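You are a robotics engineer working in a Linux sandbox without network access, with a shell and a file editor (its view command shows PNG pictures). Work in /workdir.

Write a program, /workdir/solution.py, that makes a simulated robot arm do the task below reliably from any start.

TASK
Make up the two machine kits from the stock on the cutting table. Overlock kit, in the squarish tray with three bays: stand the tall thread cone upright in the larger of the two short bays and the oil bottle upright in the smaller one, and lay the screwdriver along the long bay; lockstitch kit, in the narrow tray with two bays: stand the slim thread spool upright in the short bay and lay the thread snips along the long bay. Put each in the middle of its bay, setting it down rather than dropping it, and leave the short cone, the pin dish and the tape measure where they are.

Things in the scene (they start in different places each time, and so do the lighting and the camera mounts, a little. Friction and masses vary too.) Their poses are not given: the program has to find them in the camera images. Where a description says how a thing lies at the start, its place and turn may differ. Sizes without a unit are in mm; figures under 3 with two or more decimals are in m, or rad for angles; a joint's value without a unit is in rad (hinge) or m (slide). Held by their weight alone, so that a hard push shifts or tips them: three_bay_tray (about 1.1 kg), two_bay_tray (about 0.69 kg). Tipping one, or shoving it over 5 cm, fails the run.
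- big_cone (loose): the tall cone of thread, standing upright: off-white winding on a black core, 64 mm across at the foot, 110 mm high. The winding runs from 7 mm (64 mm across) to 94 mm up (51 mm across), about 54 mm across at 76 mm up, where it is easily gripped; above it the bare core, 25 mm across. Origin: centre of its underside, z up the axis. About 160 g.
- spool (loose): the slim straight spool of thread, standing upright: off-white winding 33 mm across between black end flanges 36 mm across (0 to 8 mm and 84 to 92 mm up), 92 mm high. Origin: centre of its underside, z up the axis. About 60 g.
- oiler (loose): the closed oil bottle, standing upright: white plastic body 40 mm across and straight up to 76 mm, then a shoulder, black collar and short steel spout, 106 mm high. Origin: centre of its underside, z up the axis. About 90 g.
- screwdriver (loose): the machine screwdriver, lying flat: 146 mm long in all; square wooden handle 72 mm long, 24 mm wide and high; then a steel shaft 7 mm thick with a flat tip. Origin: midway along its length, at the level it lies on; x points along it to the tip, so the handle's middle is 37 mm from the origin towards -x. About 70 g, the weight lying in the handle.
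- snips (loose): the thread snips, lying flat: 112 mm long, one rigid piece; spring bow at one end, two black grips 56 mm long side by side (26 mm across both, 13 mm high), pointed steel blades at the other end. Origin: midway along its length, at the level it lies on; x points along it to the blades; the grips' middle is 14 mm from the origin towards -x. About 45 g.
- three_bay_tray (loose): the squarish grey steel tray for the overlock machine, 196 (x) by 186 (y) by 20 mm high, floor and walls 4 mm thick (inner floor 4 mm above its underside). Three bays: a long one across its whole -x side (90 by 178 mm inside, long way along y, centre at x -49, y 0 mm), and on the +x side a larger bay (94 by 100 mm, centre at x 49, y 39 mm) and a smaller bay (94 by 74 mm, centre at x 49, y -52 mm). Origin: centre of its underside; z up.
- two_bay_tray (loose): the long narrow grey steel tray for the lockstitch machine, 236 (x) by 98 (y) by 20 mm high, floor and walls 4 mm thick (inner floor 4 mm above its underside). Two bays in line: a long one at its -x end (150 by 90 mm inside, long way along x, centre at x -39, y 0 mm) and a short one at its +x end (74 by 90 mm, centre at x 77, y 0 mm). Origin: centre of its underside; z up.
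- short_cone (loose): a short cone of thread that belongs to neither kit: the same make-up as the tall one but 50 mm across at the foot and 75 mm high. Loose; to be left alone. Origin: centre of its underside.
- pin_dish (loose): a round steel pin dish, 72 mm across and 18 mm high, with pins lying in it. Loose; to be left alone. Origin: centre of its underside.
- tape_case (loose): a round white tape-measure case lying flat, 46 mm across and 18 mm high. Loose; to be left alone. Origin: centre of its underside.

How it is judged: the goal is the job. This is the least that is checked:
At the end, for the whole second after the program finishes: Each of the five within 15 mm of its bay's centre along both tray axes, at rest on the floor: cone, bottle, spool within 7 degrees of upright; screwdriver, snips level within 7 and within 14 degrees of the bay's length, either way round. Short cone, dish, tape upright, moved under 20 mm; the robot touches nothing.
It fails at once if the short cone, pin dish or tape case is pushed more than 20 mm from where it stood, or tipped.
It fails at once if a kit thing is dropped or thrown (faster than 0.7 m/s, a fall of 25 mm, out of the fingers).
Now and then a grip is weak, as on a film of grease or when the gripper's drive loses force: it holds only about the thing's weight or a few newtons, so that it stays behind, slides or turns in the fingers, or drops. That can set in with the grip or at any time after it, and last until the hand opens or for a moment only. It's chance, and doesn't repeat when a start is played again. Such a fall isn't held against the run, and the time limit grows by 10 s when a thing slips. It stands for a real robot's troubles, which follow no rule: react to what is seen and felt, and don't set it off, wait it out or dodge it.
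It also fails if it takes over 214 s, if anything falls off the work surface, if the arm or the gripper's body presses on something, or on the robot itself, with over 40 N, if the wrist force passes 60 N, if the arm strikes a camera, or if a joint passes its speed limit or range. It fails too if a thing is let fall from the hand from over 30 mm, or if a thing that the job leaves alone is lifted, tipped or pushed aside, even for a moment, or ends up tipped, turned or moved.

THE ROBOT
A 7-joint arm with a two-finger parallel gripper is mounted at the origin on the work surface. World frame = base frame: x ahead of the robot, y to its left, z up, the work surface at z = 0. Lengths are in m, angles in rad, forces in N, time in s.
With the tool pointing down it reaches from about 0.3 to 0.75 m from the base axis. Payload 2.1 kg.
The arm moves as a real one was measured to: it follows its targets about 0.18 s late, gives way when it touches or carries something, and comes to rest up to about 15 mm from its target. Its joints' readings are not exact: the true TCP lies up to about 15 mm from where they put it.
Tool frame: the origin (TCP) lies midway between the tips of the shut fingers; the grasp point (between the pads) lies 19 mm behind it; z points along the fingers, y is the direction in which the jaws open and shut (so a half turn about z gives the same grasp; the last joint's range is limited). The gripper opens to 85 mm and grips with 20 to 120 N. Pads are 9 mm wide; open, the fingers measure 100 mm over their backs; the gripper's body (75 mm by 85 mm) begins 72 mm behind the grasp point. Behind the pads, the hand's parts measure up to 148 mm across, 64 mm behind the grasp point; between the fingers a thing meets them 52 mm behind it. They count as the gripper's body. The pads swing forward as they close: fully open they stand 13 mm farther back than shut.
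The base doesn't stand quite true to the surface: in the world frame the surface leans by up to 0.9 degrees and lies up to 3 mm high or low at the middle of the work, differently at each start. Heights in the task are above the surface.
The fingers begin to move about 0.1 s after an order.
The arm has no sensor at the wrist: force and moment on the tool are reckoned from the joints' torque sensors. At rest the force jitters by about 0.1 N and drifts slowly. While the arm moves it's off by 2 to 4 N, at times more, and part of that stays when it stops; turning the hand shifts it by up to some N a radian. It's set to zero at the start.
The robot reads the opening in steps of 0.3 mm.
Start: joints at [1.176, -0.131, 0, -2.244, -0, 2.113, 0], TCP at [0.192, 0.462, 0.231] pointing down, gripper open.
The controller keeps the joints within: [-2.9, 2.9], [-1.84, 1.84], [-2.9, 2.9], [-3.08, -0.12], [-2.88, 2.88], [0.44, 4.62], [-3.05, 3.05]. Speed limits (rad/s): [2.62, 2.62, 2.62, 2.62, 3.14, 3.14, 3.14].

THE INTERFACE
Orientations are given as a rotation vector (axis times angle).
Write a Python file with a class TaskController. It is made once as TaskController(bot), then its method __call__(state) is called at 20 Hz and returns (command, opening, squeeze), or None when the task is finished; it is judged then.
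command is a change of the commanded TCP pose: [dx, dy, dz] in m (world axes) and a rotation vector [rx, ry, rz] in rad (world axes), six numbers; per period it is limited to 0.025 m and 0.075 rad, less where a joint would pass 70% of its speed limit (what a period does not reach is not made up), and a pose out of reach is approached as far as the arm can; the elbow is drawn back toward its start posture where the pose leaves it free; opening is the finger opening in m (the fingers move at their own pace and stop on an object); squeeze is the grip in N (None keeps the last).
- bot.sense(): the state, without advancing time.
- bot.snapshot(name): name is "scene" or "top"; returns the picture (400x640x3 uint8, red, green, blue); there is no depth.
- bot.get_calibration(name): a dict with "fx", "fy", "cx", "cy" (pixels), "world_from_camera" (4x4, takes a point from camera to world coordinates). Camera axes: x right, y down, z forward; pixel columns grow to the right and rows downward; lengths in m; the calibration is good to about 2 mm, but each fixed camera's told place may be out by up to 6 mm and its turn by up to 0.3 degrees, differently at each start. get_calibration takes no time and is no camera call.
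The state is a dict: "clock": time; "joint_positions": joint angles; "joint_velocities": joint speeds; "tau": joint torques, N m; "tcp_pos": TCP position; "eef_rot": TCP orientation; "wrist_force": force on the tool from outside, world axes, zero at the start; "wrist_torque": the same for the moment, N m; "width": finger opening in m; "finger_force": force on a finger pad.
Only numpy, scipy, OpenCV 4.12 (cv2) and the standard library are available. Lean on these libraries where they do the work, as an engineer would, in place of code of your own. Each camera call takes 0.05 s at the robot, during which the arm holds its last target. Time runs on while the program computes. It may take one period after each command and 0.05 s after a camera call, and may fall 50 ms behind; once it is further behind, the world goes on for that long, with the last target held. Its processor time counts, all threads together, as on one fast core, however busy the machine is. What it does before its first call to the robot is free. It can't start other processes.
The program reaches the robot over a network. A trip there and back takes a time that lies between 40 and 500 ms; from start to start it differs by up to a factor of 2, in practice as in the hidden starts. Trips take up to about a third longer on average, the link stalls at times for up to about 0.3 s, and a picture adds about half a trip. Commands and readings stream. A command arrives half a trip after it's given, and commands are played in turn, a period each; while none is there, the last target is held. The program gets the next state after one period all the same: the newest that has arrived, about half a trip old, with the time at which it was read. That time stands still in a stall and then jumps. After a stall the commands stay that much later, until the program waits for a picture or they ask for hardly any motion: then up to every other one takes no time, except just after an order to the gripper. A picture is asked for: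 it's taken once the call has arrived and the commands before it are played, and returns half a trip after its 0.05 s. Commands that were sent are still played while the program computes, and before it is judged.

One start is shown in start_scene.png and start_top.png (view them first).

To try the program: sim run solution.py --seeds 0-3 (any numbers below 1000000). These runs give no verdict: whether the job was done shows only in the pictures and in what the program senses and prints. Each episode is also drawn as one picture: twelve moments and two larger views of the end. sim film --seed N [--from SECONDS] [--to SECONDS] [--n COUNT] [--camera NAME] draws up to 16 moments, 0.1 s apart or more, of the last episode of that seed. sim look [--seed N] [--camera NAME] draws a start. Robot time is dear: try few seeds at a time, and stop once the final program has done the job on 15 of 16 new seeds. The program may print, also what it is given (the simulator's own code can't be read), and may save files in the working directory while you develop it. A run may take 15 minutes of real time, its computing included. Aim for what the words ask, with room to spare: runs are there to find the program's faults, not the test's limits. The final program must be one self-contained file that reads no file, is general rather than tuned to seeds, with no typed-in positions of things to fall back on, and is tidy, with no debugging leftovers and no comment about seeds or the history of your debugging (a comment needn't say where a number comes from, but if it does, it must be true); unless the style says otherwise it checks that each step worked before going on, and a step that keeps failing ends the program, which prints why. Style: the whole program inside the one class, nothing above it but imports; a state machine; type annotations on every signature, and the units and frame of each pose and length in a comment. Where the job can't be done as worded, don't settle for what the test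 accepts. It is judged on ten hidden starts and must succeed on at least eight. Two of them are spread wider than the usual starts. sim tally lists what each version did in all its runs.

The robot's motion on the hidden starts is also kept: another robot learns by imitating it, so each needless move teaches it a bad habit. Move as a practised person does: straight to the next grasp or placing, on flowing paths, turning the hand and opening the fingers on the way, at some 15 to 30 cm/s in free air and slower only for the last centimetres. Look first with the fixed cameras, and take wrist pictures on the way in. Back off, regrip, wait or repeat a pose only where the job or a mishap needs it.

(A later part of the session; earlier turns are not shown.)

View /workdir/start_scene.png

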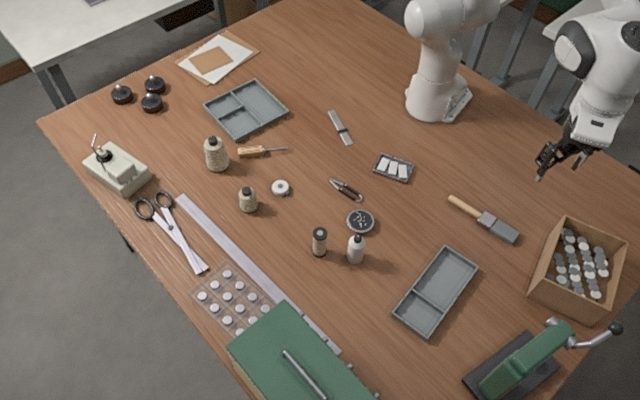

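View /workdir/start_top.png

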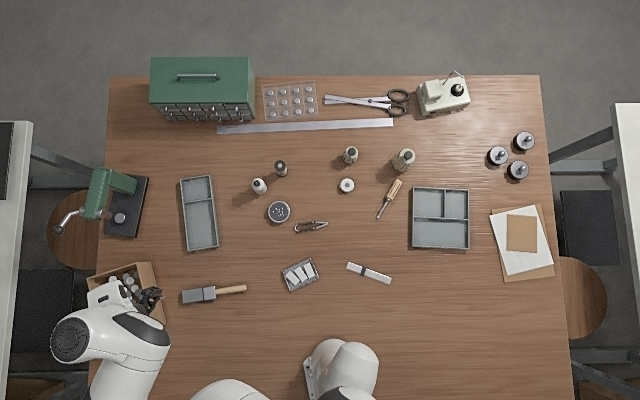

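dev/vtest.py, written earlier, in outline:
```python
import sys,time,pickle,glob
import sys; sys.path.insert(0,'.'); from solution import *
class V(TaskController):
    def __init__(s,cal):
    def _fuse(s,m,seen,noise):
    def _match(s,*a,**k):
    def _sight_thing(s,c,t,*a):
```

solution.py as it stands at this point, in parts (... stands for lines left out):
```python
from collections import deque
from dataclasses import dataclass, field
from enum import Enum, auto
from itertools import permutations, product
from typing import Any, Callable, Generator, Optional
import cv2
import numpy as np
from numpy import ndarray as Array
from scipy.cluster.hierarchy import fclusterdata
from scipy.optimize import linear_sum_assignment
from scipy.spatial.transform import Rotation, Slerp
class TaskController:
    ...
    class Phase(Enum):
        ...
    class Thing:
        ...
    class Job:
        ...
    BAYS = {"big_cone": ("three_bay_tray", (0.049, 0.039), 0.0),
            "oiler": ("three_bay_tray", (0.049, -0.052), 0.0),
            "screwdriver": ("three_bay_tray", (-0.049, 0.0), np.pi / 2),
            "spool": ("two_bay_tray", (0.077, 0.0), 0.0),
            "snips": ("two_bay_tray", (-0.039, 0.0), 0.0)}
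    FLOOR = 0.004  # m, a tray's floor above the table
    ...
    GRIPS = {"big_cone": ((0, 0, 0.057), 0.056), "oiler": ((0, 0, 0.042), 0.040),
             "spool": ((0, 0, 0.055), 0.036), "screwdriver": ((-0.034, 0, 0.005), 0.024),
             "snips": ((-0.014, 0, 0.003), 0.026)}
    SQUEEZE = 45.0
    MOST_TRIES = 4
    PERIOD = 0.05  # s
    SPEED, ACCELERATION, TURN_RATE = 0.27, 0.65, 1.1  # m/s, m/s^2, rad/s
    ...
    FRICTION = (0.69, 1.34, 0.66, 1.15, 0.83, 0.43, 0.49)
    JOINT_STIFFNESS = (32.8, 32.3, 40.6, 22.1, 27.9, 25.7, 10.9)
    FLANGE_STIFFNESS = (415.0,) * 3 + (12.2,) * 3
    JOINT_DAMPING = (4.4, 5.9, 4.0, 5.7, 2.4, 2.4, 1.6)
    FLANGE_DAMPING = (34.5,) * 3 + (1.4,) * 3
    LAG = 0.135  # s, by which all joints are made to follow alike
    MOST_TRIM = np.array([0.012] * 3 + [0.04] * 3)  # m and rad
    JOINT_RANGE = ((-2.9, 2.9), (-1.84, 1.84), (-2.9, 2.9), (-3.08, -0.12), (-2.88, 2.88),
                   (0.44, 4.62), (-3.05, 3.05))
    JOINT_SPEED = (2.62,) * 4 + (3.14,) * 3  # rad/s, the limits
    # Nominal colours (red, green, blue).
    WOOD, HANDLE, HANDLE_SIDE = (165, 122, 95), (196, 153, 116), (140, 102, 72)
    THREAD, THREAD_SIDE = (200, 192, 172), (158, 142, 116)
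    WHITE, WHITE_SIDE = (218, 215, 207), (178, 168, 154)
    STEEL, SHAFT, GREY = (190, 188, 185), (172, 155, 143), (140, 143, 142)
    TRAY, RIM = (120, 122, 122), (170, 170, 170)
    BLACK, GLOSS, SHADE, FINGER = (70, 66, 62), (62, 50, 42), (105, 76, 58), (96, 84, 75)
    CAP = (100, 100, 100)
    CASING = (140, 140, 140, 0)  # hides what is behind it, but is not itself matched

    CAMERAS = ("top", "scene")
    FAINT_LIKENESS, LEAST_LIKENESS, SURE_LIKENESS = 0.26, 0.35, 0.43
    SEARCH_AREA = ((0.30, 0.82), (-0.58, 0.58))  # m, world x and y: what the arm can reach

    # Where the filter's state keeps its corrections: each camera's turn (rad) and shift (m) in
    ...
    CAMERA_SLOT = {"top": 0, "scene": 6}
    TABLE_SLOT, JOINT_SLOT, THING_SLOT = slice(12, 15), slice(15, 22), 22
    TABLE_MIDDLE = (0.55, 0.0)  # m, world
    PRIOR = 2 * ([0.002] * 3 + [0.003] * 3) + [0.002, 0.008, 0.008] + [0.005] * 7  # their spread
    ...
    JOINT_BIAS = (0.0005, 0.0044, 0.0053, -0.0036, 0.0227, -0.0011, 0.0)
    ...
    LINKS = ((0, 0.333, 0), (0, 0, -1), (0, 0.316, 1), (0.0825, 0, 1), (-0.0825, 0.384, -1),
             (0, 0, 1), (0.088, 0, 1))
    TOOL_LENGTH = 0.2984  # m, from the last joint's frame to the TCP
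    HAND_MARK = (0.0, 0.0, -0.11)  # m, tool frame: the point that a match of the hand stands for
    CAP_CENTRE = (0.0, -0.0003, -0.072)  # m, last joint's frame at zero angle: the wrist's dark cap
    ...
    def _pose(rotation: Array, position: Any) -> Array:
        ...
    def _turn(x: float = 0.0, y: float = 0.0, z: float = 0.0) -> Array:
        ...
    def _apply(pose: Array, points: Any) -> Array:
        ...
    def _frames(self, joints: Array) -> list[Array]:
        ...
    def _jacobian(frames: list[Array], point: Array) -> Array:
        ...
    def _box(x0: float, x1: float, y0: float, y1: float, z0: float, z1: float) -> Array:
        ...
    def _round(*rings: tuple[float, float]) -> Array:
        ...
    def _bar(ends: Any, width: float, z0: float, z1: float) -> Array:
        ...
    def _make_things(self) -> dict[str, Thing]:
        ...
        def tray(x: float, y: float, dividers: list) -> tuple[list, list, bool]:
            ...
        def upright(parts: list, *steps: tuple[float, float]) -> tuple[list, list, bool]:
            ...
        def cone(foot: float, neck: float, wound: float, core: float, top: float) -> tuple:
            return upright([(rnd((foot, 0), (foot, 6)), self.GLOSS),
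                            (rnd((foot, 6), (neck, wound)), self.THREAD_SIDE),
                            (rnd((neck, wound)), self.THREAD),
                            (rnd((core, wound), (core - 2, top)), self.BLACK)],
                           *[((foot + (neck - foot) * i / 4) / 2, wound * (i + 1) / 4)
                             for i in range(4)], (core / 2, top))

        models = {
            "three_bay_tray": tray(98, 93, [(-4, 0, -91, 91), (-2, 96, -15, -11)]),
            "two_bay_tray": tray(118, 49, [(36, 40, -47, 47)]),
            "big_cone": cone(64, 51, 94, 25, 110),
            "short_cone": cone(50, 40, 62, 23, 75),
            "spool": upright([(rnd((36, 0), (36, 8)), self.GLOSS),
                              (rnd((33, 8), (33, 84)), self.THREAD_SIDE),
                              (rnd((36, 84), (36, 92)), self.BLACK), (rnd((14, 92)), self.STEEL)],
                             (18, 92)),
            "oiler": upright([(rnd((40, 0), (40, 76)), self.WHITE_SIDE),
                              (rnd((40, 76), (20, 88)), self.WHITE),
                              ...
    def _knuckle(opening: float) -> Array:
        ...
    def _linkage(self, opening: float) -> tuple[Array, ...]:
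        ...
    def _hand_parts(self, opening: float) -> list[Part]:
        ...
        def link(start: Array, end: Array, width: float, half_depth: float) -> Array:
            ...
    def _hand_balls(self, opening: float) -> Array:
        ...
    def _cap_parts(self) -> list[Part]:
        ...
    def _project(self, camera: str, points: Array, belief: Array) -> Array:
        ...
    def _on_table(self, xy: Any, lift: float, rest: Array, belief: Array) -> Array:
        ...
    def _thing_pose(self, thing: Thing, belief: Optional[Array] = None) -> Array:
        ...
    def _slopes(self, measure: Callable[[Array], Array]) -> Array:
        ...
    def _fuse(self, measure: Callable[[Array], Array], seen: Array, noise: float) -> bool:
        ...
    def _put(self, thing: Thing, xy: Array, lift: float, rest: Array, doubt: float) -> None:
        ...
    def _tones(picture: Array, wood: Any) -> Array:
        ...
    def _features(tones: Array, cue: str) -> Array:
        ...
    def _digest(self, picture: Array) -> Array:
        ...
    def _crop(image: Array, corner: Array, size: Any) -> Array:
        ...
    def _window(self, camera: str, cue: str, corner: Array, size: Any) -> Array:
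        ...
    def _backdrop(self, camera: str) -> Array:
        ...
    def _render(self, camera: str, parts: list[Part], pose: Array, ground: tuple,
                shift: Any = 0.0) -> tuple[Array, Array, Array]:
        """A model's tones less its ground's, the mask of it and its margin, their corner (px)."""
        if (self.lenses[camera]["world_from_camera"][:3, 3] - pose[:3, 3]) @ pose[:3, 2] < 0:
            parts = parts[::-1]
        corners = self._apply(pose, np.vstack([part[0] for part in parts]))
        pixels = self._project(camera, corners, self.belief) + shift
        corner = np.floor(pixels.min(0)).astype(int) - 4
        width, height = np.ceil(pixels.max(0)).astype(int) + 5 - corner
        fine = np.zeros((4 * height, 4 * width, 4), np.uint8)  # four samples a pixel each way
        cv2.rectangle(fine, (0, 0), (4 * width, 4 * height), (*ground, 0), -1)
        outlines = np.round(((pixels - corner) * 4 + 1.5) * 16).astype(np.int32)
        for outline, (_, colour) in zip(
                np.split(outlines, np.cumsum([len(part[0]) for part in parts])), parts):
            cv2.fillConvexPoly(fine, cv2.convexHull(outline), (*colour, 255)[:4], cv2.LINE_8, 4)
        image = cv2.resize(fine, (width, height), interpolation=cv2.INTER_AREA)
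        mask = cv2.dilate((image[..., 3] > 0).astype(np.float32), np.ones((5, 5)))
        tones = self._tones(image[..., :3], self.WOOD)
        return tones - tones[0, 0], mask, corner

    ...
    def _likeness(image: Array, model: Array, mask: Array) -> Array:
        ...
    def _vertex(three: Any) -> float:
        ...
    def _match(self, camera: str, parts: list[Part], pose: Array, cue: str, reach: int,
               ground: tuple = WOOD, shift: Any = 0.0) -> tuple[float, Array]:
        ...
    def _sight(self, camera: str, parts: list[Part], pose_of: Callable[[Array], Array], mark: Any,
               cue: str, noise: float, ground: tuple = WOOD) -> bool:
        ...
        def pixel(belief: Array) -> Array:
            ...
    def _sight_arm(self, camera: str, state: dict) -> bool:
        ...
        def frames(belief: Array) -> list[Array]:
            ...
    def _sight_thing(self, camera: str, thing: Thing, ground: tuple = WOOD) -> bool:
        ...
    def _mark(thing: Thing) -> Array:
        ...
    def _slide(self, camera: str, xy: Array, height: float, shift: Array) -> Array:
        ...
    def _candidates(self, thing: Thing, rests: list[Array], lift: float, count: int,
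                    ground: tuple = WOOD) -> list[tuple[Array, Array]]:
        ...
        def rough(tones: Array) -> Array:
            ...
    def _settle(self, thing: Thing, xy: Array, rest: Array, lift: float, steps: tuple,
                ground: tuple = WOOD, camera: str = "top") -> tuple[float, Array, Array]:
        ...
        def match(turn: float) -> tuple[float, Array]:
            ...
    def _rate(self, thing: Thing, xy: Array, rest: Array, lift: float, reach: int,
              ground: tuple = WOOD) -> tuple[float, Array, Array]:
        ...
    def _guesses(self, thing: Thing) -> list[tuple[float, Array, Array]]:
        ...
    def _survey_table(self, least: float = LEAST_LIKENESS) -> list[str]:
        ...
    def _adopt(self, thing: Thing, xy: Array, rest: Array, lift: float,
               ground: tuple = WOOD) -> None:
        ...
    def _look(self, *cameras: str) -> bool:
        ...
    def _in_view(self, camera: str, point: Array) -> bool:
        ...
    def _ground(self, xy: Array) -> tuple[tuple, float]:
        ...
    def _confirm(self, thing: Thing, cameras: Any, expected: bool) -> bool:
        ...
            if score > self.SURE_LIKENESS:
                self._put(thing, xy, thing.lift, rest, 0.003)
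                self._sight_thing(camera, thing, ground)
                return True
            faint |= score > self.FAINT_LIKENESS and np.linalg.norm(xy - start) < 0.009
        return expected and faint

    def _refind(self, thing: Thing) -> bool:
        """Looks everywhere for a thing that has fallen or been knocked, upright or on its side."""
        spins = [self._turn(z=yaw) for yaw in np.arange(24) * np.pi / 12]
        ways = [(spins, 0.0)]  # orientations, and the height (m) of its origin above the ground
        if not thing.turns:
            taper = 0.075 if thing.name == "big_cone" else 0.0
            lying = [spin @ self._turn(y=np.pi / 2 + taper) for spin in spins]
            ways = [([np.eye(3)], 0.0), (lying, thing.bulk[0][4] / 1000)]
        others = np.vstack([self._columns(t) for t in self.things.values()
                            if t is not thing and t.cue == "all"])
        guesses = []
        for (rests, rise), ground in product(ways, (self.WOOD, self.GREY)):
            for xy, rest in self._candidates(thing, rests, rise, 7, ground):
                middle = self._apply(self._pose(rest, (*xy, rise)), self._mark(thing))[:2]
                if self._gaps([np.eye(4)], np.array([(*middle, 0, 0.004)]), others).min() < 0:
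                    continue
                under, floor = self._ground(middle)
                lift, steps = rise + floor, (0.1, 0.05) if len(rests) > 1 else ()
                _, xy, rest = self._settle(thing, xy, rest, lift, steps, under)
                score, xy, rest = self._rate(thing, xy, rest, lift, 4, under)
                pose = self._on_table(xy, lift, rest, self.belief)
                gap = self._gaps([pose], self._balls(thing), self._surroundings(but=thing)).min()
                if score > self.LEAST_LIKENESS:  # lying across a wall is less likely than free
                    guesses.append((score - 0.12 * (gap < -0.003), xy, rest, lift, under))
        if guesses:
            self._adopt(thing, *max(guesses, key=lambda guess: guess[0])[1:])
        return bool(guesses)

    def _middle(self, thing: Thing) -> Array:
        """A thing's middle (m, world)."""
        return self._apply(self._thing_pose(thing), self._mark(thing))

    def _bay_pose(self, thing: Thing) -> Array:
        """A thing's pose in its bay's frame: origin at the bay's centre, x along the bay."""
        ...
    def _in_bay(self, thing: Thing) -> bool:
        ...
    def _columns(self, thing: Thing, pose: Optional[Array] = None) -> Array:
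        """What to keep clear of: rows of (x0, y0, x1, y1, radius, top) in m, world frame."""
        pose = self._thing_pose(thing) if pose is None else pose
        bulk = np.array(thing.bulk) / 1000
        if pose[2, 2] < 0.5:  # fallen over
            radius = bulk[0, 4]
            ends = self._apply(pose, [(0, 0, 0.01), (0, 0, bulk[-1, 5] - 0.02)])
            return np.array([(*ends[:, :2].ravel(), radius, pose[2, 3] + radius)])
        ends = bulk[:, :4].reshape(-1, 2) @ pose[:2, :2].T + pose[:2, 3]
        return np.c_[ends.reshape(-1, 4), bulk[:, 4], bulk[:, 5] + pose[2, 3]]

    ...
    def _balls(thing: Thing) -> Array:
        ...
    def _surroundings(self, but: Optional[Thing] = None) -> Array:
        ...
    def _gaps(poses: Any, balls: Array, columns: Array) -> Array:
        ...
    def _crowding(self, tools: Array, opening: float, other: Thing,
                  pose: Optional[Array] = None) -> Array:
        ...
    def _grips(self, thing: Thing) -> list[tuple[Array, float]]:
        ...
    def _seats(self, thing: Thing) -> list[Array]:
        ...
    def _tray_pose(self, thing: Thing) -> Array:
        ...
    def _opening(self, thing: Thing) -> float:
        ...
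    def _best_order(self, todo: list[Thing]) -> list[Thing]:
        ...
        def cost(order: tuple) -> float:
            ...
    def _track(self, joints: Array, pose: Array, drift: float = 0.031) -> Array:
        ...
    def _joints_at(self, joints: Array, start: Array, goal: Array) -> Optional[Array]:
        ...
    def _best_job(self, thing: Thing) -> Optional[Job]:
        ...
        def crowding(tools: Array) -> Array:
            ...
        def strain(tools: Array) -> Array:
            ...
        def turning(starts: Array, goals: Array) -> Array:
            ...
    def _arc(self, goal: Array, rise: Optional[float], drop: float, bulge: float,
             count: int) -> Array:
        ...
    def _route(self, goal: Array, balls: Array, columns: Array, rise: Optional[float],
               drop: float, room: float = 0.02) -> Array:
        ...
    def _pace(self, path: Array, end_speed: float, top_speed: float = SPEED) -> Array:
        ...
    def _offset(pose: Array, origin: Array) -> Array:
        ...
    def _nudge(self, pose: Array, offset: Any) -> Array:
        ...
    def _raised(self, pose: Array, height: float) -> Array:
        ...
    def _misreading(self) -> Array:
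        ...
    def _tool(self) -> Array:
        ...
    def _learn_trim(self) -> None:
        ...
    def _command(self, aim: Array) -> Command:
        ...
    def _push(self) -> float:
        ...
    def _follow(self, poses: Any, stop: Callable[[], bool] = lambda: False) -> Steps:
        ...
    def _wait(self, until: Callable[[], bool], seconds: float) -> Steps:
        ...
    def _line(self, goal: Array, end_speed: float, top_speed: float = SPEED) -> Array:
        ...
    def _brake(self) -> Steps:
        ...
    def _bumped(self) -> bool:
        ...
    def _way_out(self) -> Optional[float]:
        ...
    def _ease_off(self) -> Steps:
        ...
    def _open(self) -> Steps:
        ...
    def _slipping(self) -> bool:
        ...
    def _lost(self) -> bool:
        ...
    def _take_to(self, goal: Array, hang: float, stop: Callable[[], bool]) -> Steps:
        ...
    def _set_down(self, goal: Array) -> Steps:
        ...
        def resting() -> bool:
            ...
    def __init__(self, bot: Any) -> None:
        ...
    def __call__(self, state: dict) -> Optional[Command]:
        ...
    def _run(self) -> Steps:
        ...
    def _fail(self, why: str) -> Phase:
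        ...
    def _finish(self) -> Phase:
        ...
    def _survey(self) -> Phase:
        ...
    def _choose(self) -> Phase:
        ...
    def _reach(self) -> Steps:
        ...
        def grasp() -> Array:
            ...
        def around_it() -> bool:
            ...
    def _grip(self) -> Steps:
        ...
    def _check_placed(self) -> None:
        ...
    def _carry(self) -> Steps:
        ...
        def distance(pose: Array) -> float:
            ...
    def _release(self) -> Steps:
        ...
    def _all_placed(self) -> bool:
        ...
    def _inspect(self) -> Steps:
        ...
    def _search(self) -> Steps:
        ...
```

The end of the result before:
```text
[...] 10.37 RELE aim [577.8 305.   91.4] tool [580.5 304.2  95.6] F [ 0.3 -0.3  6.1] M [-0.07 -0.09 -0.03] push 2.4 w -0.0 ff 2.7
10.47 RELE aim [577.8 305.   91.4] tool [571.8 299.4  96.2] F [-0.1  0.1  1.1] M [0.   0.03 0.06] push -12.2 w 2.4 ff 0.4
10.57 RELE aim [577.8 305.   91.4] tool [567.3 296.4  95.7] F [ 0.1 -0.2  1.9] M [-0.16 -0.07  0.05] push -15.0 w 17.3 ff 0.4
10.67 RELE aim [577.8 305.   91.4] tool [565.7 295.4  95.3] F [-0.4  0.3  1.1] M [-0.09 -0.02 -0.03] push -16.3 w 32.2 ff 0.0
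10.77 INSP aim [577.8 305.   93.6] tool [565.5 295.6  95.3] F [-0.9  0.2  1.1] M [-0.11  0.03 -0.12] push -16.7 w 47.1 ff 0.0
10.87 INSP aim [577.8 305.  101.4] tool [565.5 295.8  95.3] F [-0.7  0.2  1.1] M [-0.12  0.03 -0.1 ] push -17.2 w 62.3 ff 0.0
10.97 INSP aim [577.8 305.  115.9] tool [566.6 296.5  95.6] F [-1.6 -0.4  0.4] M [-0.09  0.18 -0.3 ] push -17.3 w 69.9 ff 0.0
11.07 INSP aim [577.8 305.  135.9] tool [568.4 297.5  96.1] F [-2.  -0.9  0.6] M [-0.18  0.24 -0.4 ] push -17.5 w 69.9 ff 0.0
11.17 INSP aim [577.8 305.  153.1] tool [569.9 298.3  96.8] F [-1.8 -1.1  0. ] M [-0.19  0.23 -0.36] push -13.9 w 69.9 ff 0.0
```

```bash
cd /workdir && export OPENBLAS_NUM_THREADS=1 && cat > dev/t31.py <<'E'
import sys; sys.path.insert(0,'dev')
from vtest import *
ims=[]
for k,T,pre,n in(('761176',31,['spool','snips'],'oiler'),('761176',44,['spool','snips'],'oiler'),('950039',35,['big_cone','spool'],'oiler')):
    d=pickle.load(open(f'data/r_{k}.pkl','rb')); v=V(d['cal']); s=d['shots'][0]
    v.pictures={c:v._digest(s[c]) for c in v.CAMERAS}; v._survey_table(); v.backdrops={c:v._backdrop(c) for c in v.CAMERAS}
    s=min((s for s in d['shots'] if 'top' in s),key=lambda s:abs(s['top_s']['clock']-T)); v.state=s['top_s']
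    v.pictures={c:v._digest(s[c]) for c in v.CAMERAS}
    for m in pre: v._refind(v.things[m])
    rate=v._rate; L=[]; v._rate=lambda *a:(L.append((*rate(*a),a[3],a[5])),L[-1][:3])[1]
    t=v.things[n]; v._refind(t); L.sort(key=lambda g:-g[0])
    for g in L[:6]:
        P=v._on_table(g[1],g[3],g[2],v.belief); print(k,'%.2f'%g[0],g[1]*1000,g[2][:,2],g[3],['%.2f'%v._match(c,t.parts,P,'all',4,g[4])[0] for c in v.CAMERAS])
    g=L[0]; P=v._on_table(g[1],g[3],g[2],v.belief); row=[]
    for c in v.CAMERAS:
        u=v._project(c,v._apply(P,v._mark(t)),v.belief)
        row.append(v._crop(cv2.resize(s[c][...,::-1],None,fx=5,fy=5,interpolation=cv2.INTER_CUBIC),np.round(u*5-200),(400,400)))
        row.append(v._crop(draw(v,s[c],c,[(t.parts,P)],5),np.round(u*5-200),(400,400)))
    ims.append(np.hstack(row))
cv2.imwrite('pics/f.png',np.vstack(ims))
E
python3 dev/t31.py
```

View /workdir/pics/f.png

```text
761176 0.77 [ 504.34 -152.11] [-0.65  0.76  0.  ] 0.02 ['0.77', '0.78']
761176 0.75 [450.91 -88.58] [ 0.64 -0.77  0.  ] 0.02 ['0.74', '0.76']
761176 0.49 [ 482.99 -129.25] [0. 0. 1.] 0.0 ['0.63', '0.30']
761176 0.32 [ 428.49 -166.17] [0. 0. 1.] 0.0 ['0.54', '-0.01']
761176 0.27 [ 372.37 -155.62] [ 0.95 -0.3   0.  ] 0.02 ['0.44', '0.02']
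761176 0.22 [332.77 -80.17] [0. 0. 1.] 0.0 ['0.35', '0.01']
761176 0.28 [290.26 -97.31] [0.98 0.21 0.  ] 0.02 ['0.46', '0.01']
761176 0.28 [ 299.19 -228.55] [0. 0. 1.] 0.0 ['0.45', '0.02']
761176 0.27 [378.26 -99.95] [ 0.34 -0.94  0.  ] 0.02 ['0.43', '0.02']
761176 0.25 [ 406.74 -176.09] [-0.38  0.93  0.  ] 0.02 ['0.42', '0.00']
761176 0.21 [329.92 -81.82] [0. 0. 1.] 0.0 ['0.35', '0.01']
761176 0.19 [587.64  56.66] [0. 0. 1.] 0.0 ['0.24', '0.11']
950039 0.46 [ 609.92 -258.17] [-0.92 -0.39  0.  ] 0.024 ['0.47', '0.46']
950039 0.39 [ 423.35 -202.92] [-0.73 -0.69  0.  ] 0.02 ['0.63', '0.03']
950039 0.37 [ 360.22 -262.06] [0.73 0.69 0.  ] 0.02 ['0.61', '0.03']
950039 0.32 [ 405.61 -204.18] [0. 0. 1.] 0.0 ['0.51', '0.02']
950039 0.31 [ 601.49 -395.54] [-0.37  0.93  0.  ] 0.024 ['0.28', '0.34']
950039 0.28 [ 357.56 -104.23] [0. 0. 1.] 0.0 ['0.44', '0.03']
```

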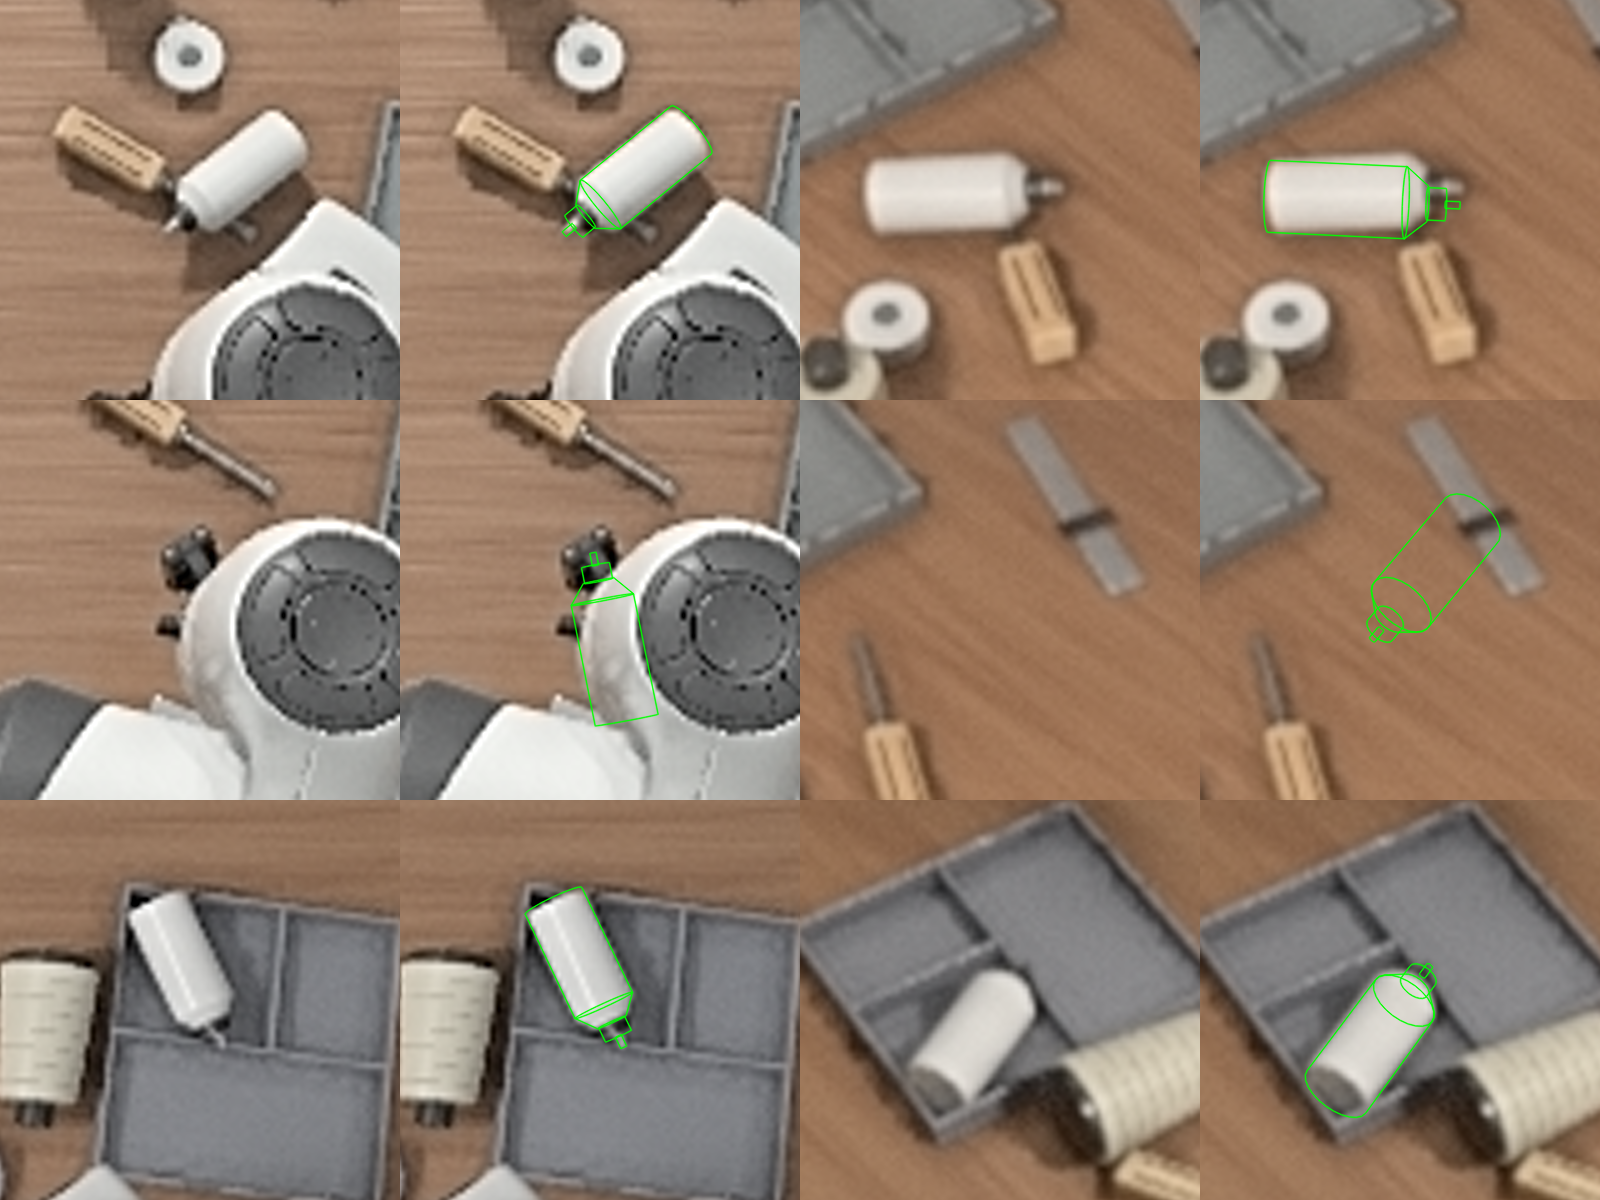

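```bash
cd /workdir && export OPENBLAS_NUM_THREADS=1 && cp solution.py dev/sol_v11.py && cat > dev/p10.py <<'E'
s=open('solution.py').read()
def rep(a,b,n=1):
    global s
    assert s.count(a)==n,(s.count(a),a); s=s.replace(a,b)
def between(a,b,new):
    global s
    i=s.index(a); j=s.index(b,i); s=s[:i]+new+s[j:]
between('    def _refind(','    def _middle(','''    def _fallen_guesses(self, thing: Thing, xy: Array, rest: Array, rise: float) -> list[tuple]:
        """Rated poses of a thing near a rough place (m, world), its origin `rise` m above the
        ground: (likeness, place, orientation, lift, ground's colour). None if it can't be there."""
        middle = self._apply(self._pose(rest, (*xy, rise)), self._mark(thing))[:2]
        others = np.vstack([self._columns(t) for t in self.things.values()
                            if t is not thing and t.cue == "all"])
        ground, floor = self._ground(middle)
        pose = self._on_table(xy, rise + floor, rest, self.belief)
        if (self._gaps([np.eye(4)], np.array([(*middle, 0, 0.004)]), others).min() < 0
                or self._match("scene", thing.parts, pose, thing.cue, 8, ground)[0] < 0.12):
            return []
        lying = rest[2, 2] < 0.5
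        steps = (0.1, 0.05) if thing.turns or lying else ()
        _, xy, rest = self._settle(thing, xy, rest, rise + floor, steps, ground)
        guesses = []
        for tilt in (0.0, -0.2, 0.2, -0.4, 0.4) if lying else [0.0]:  # one end may rest on a wall
            lift = rise + floor + 0.08 * max(np.sin(tilt), 0)
            score, *place = self._rate(thing, xy, rest @ self._turn(y=tilt), lift, 3, ground)
            guesses.append((score - 0.05 * abs(tilt), *place, lift, ground))
        return [guess for guess in guesses if guess[0] > self.LEAST_LIKENESS]

    def _refind(self, thing: Thing) -> bool:
        """Looks everywhere for a thing that has fallen or been knocked, upright or on its side."""
        def merit(guess: tuple) -> float:
            """In a tray a tool's thin end hardly shows, so let it rather not cross a wall."""
            score, xy, rest, lift, _ = guess
            pose = self._on_table(xy, lift, rest, self.belief)
            gap = self._gaps([pose], self._balls(thing), self._surroundings(but=thing)).min()
            return score - 0.12 * (thing.turns and gap < -0.003)

        spins = [self._turn(z=yaw) for yaw in np.arange(24) * np.pi / 12]
        ways = [(spins, 0.0)]  # orientations, and the height (m) of its origin above the ground
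        if not thing.turns:
            taper = 0.075 if thing.name == "big_cone" else 0.0
            lying = [spin @ self._turn(y=np.pi / 2 + taper) for spin in spins]
            ways = [([np.eye(3)], 0.0), (lying, thing.bulk[0][4] / 1000)]
        guesses = [guess for (rests, rise), ground in product(ways, (self.WOOD, self.GREY))
                   for xy, rest in self._candidates(thing, rests, rise, 20, ground)
                   for guess in self._fallen_guesses(thing, xy, rest, rise)]
        if guesses:
            self._adopt(thing, *max(guesses, key=merit)[1:])
        return bool(guesses)

'''.replace("None if it can't be there.","Empty if it isn't there."))
rep("return np.array([(*ends[:, :2].ravel(), radius, pose[2, 3] + radius)])","return np.array([(*ends[:, :2].ravel(), radius, ends[:, 2].max() + radius)])")
open('solution.py','w').write(s)
E
python3 dev/p10.py; awk 'length>100{print FILENAME":"NR": "length": "$0}' solution.py
cat > dev/t32.py <<'E'
import sys; sys.path.insert(0,'dev')
from vtest import *
ims=[]
for k,T,pre,n in(('761176',31,['spool','snips'],'oiler'),('761176',44,['spool','snips'],'oiler'),('950039',35,['big_cone','spool'],'oiler'),('950039',70.3,['spool'],'big_cone'),('950039',21,[],'big_cone'),('950039',58.3,['spool'],'big_cone'),('122981',24.8,['big_cone'],'spool'),('962983',38,['big_cone','snips'],'screwdriver')):
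    d=pickle.load(open(f'data/r_{k}.pkl','rb')); v=V(d['cal']); s=d['shots'][0]
    v.pictures={c:v._digest(s[c]) for c in v.CAMERAS}; v._survey_table(); v.backdrops={c:v._backdrop(c) for c in v.CAMERAS}
    s=min((s for s in d['shots'] if 'top' in s),key=lambda s:abs(s['top_s']['clock']-T)); v.state=s['top_s']
    v.pictures={c:v._digest(s[c]) for c in v.CAMERAS}
    for m in pre: v._refind(v.things[m])
    fg=v._fallen_guesses; L=[]; v._fallen_guesses=lambda *a:(lambda r:(L.extend(r),r)[1])(fg(*a))
    t=v.things[n]; t0=time.process_time(); r=v._refind(t); L.sort(key=lambda g:-g[0]); print(k,n,r,'%.2f s'%(time.process_time()-t0))
    if not r: ims.append(np.zeros((300,600,3),'u1')); continue
    for g in L[:1]+[g for g in L if np.linalg.norm(g[1]-L[0][1])>.03][:1]: print('   %.2f'%g[0],g[1]*1000,g[2][:,2],g[3])
    P=v._thing_pose(t); row=[]
    for c in v.CAMERAS:
        u=v._project(c,v._apply(P,v._mark(t)),v.belief)
        row.append(v._crop(draw(v,s[c],c,[(t.parts,P)],4),np.round(u*4-150),(300,300)))
    ims.append(np.hstack(row))
cv2.imwrite('pics/f.png',np.vstack([np.hstack(ims[i:i+2]) for i in range(0,8,2)]))
E
python3 dev/t32.py
```

View /workdir/pics/f.png

```text
761176 oiler True 0.93 s
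   0.79 [ 501.18 -149.17] [-0.64  0.74  0.2 ] 0.02
   0.76 [450.65 -89.54] [ 0.63 -0.75 -0.2 ] 0.0358935464636049
761176 oiler True 0.90 s
   0.38 [602.25 -35.95] [ 0.92 -0.01 -0.39] 0.05115346738469204
950039 oiler True 1.29 s
   0.48 [ 530.02 -291.54] [0.92 0.38 0.  ] 0.024
   0.46 [ 609.92 -258.17] [-0.92 -0.39  0.  ] 0.024
950039 big_cone True 1.42 s
   0.46 [ 449.35 -304.78] [0.03 0.99 0.12] 0.036000000000000004
950039 big_cone True 1.38 s
   0.71 [ 570.78 -188.37] [-0.99  0.14 -0.07] 0.032
   0.59 [ 466.84 -177.14] [ 0.99 -0.09 -0.07] 0.032
950039 big_cone True 1.31 s
   0.58 [ 417.87 -173.68] [ 0.96  0.26 -0.07] 0.032
   0.49 [ 516.95 -159.67] [-1.    0.01 -0.07] 0.032
122981 spool True 0.86 s
   0.69 [ 613.61 -226.04] [ 0.1 -1.   0. ] 0.018
   0.64 [ 622.83 -318.07] [-0.1  1.   0. ] 0.018
962983 screwdriver True 0.67 s
   0.54 [521.57 212.02] [0. 0. 1.] 0.0
```

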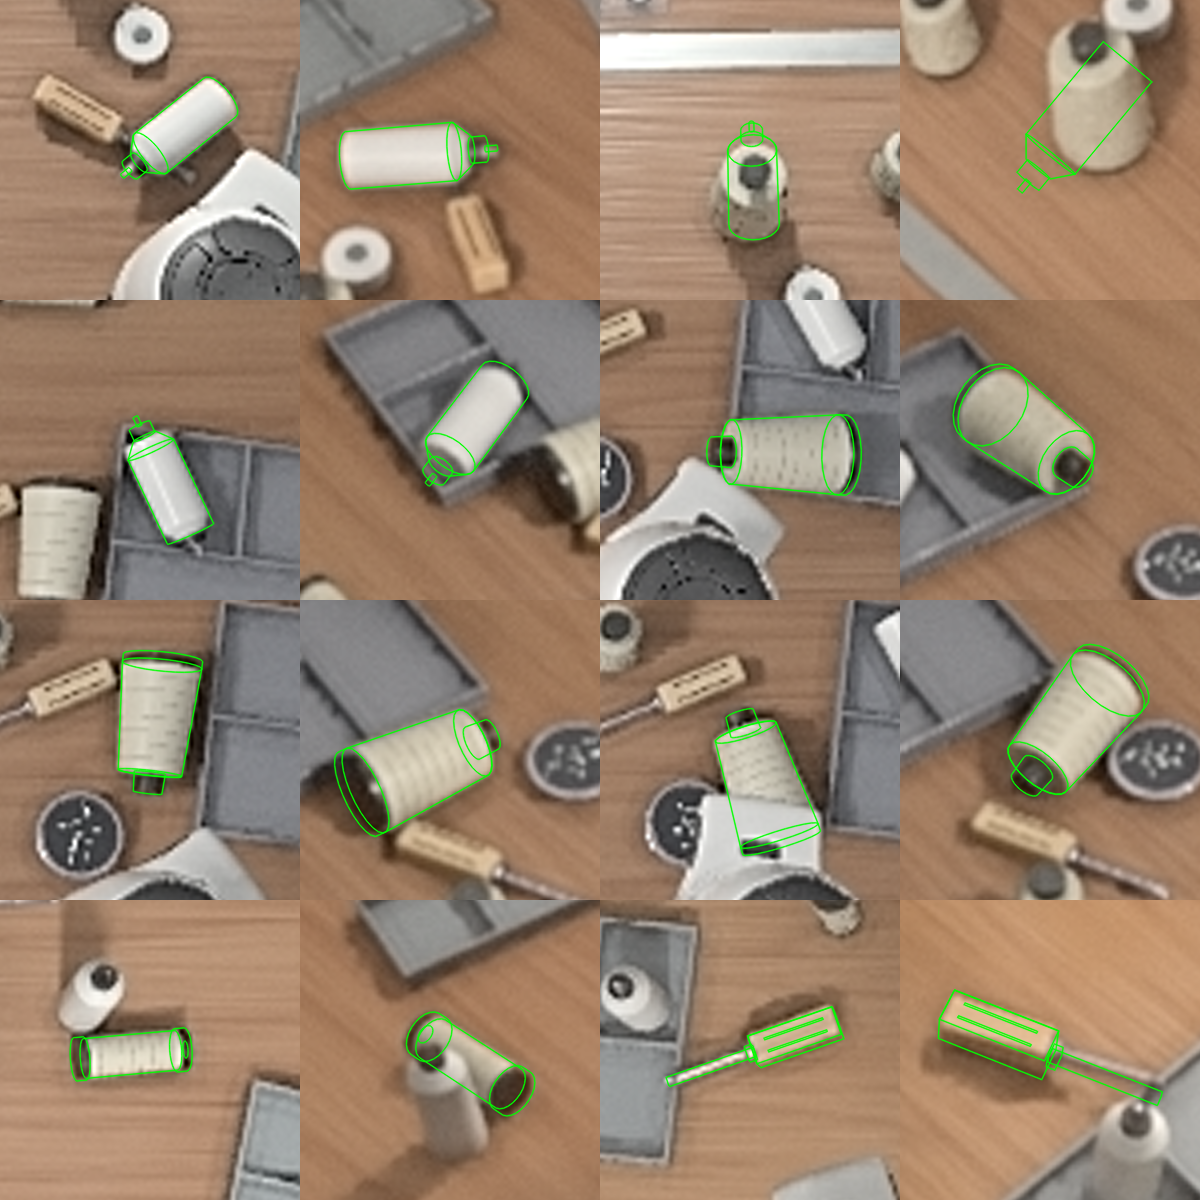

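```bash
cd /workdir && export OPENBLAS_NUM_THREADS=1 && cat > dev/p11.py <<'E'
s=open('solution.py').read()
def rep(a,b,n=1):
    global s
    assert s.count(a)==n,(s.count(a),a); s=s.replace(a,b)
def between(a,b,new):
    global s
    i=s.index(a); j=s.index(b,i); s=s[:i]+new+s[j:]
between('''        middle = self._apply(self._pose(rest, (*xy, rise)), self._mark(thing))[:2]
''','''        lying = rest[2, 2] < 0.5
        steps = (0.1, 0.05) if thing.turns or lying''','''        ground, floor = self._ground(xy + (rest @ self._mark(thing))[:2])
        pose = self._on_table(xy, rise + floor, rest, self.belief)
        if self._match("scene", thing.parts, pose, thing.cue, 8, ground)[0] < 0.12:
            return []
''')
rep('''            """In a tray a tool's thin end hardly shows, so let it rather not cross a wall."""
            score, xy, rest, lift, _ = guess
            pose = self._on_table(xy, lift, rest, self.belief)
            gap = self._gaps([pose], self._balls(thing), self._surroundings(but=thing)).min()
            return score - 0.12 * (thing.turns and gap < -0.003)
''','''            """Nil for a guess that lies within another thing. In a tray a tool's thin end hardly
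            shows, so it is rather taken not to cross a wall."""
            score, xy, rest, lift, _ = guess
            pose = self._on_table(xy, lift, rest, self.belief)
            others = self._surroundings(but=thing)
            foot = np.array([(*self._apply(pose, self._mark(thing))[:2], 0, 0)])
            if self._gaps([np.eye(4)], foot, others[others[:, 4] > 0.01]).min() < 0.004:
                return 0.0
            crosses = thing.turns and self._gaps([pose], self._balls(thing), others).min() < -0.003
            return score - 0.12 * crosses
''')
rep('''                   for guess in self._fallen_guesses(thing, xy, rest, rise)]
''','''                   for guess in self._fallen_guesses(thing, xy, rest, rise) if merit(guess)]
''')
rep('''    CAP = (100, 100, 100)
''','''    LIT = {WHITE_SIDE: WHITE, THREAD_SIDE: THREAD}  # the sides of things that have fallen over
    CAP = (100, 100, 100)
''')
rep('''            cv2.fillConvexPoly(fine''','''            colour = self.LIT.get(colour, colour) if pose[2, 2] < 0.5 else colour
            cv2.fillConvexPoly(fine''')
rep('''upright([(rnd((40, 0), (40, 76)), self.WHITE_SIDE),
''','''upright([(rnd((38, 0)), self.TRAY), (rnd((40, 0), (40, 76)), self.WHITE_SIDE),
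''')
open('solution.py','w').write(s)
E
python3 dev/p11.py; awk 'length>100{print FILENAME":"NR": "length": "$0}' solution.py;python3 dev/t32.py
```

View /workdir/pics/f.png

```text
761176 oiler False 1.29 s
761176 oiler True 1.34 s
   0.62 [ 658.16 -156.84] [0. 0. 1.] 0.0
   0.58 [638.23 -35.03] [0. 0. 1.] 0.0
950039 oiler True 1.71 s
   0.70 [ 564.79 -181.05] [-1.    0.09  0.  ] 0.02
   0.68 [ 481.42 -173.15] [ 1.   -0.08  0.  ] 0.02
950039 big_cone True 1.77 s
   0.56 [ 449.   -303.78] [0.04 0.99 0.12] 0.036000000000000004
   0.38 [576.17 -38.28] [0. 0. 1.] 0.0
950039 big_cone True 1.78 s
   0.77 [ 570.24 -187.  ] [-0.99  0.11 -0.07] 0.032
   0.66 [ 467.01 -176.18] [ 0.99 -0.1  -0.07] 0.032
950039 big_cone True 1.43 s
   0.65 [ 417.59 -173.71] [ 0.96  0.26 -0.07] 0.032
   0.55 [ 512.59 -156.14] [-0.99 -0.03  0.12] 0.032
122981 spool True 2.01 s
   0.74 [ 612.66 -226.12] [ 0.12 -0.99  0.  ] 0.018
   0.69 [ 623.74 -317.74] [-0.12  0.99  0.  ] 0.018
962983 screwdriver True 0.84 s
   0.54 [521.57 212.02] [0. 0. 1.] 0.0
```

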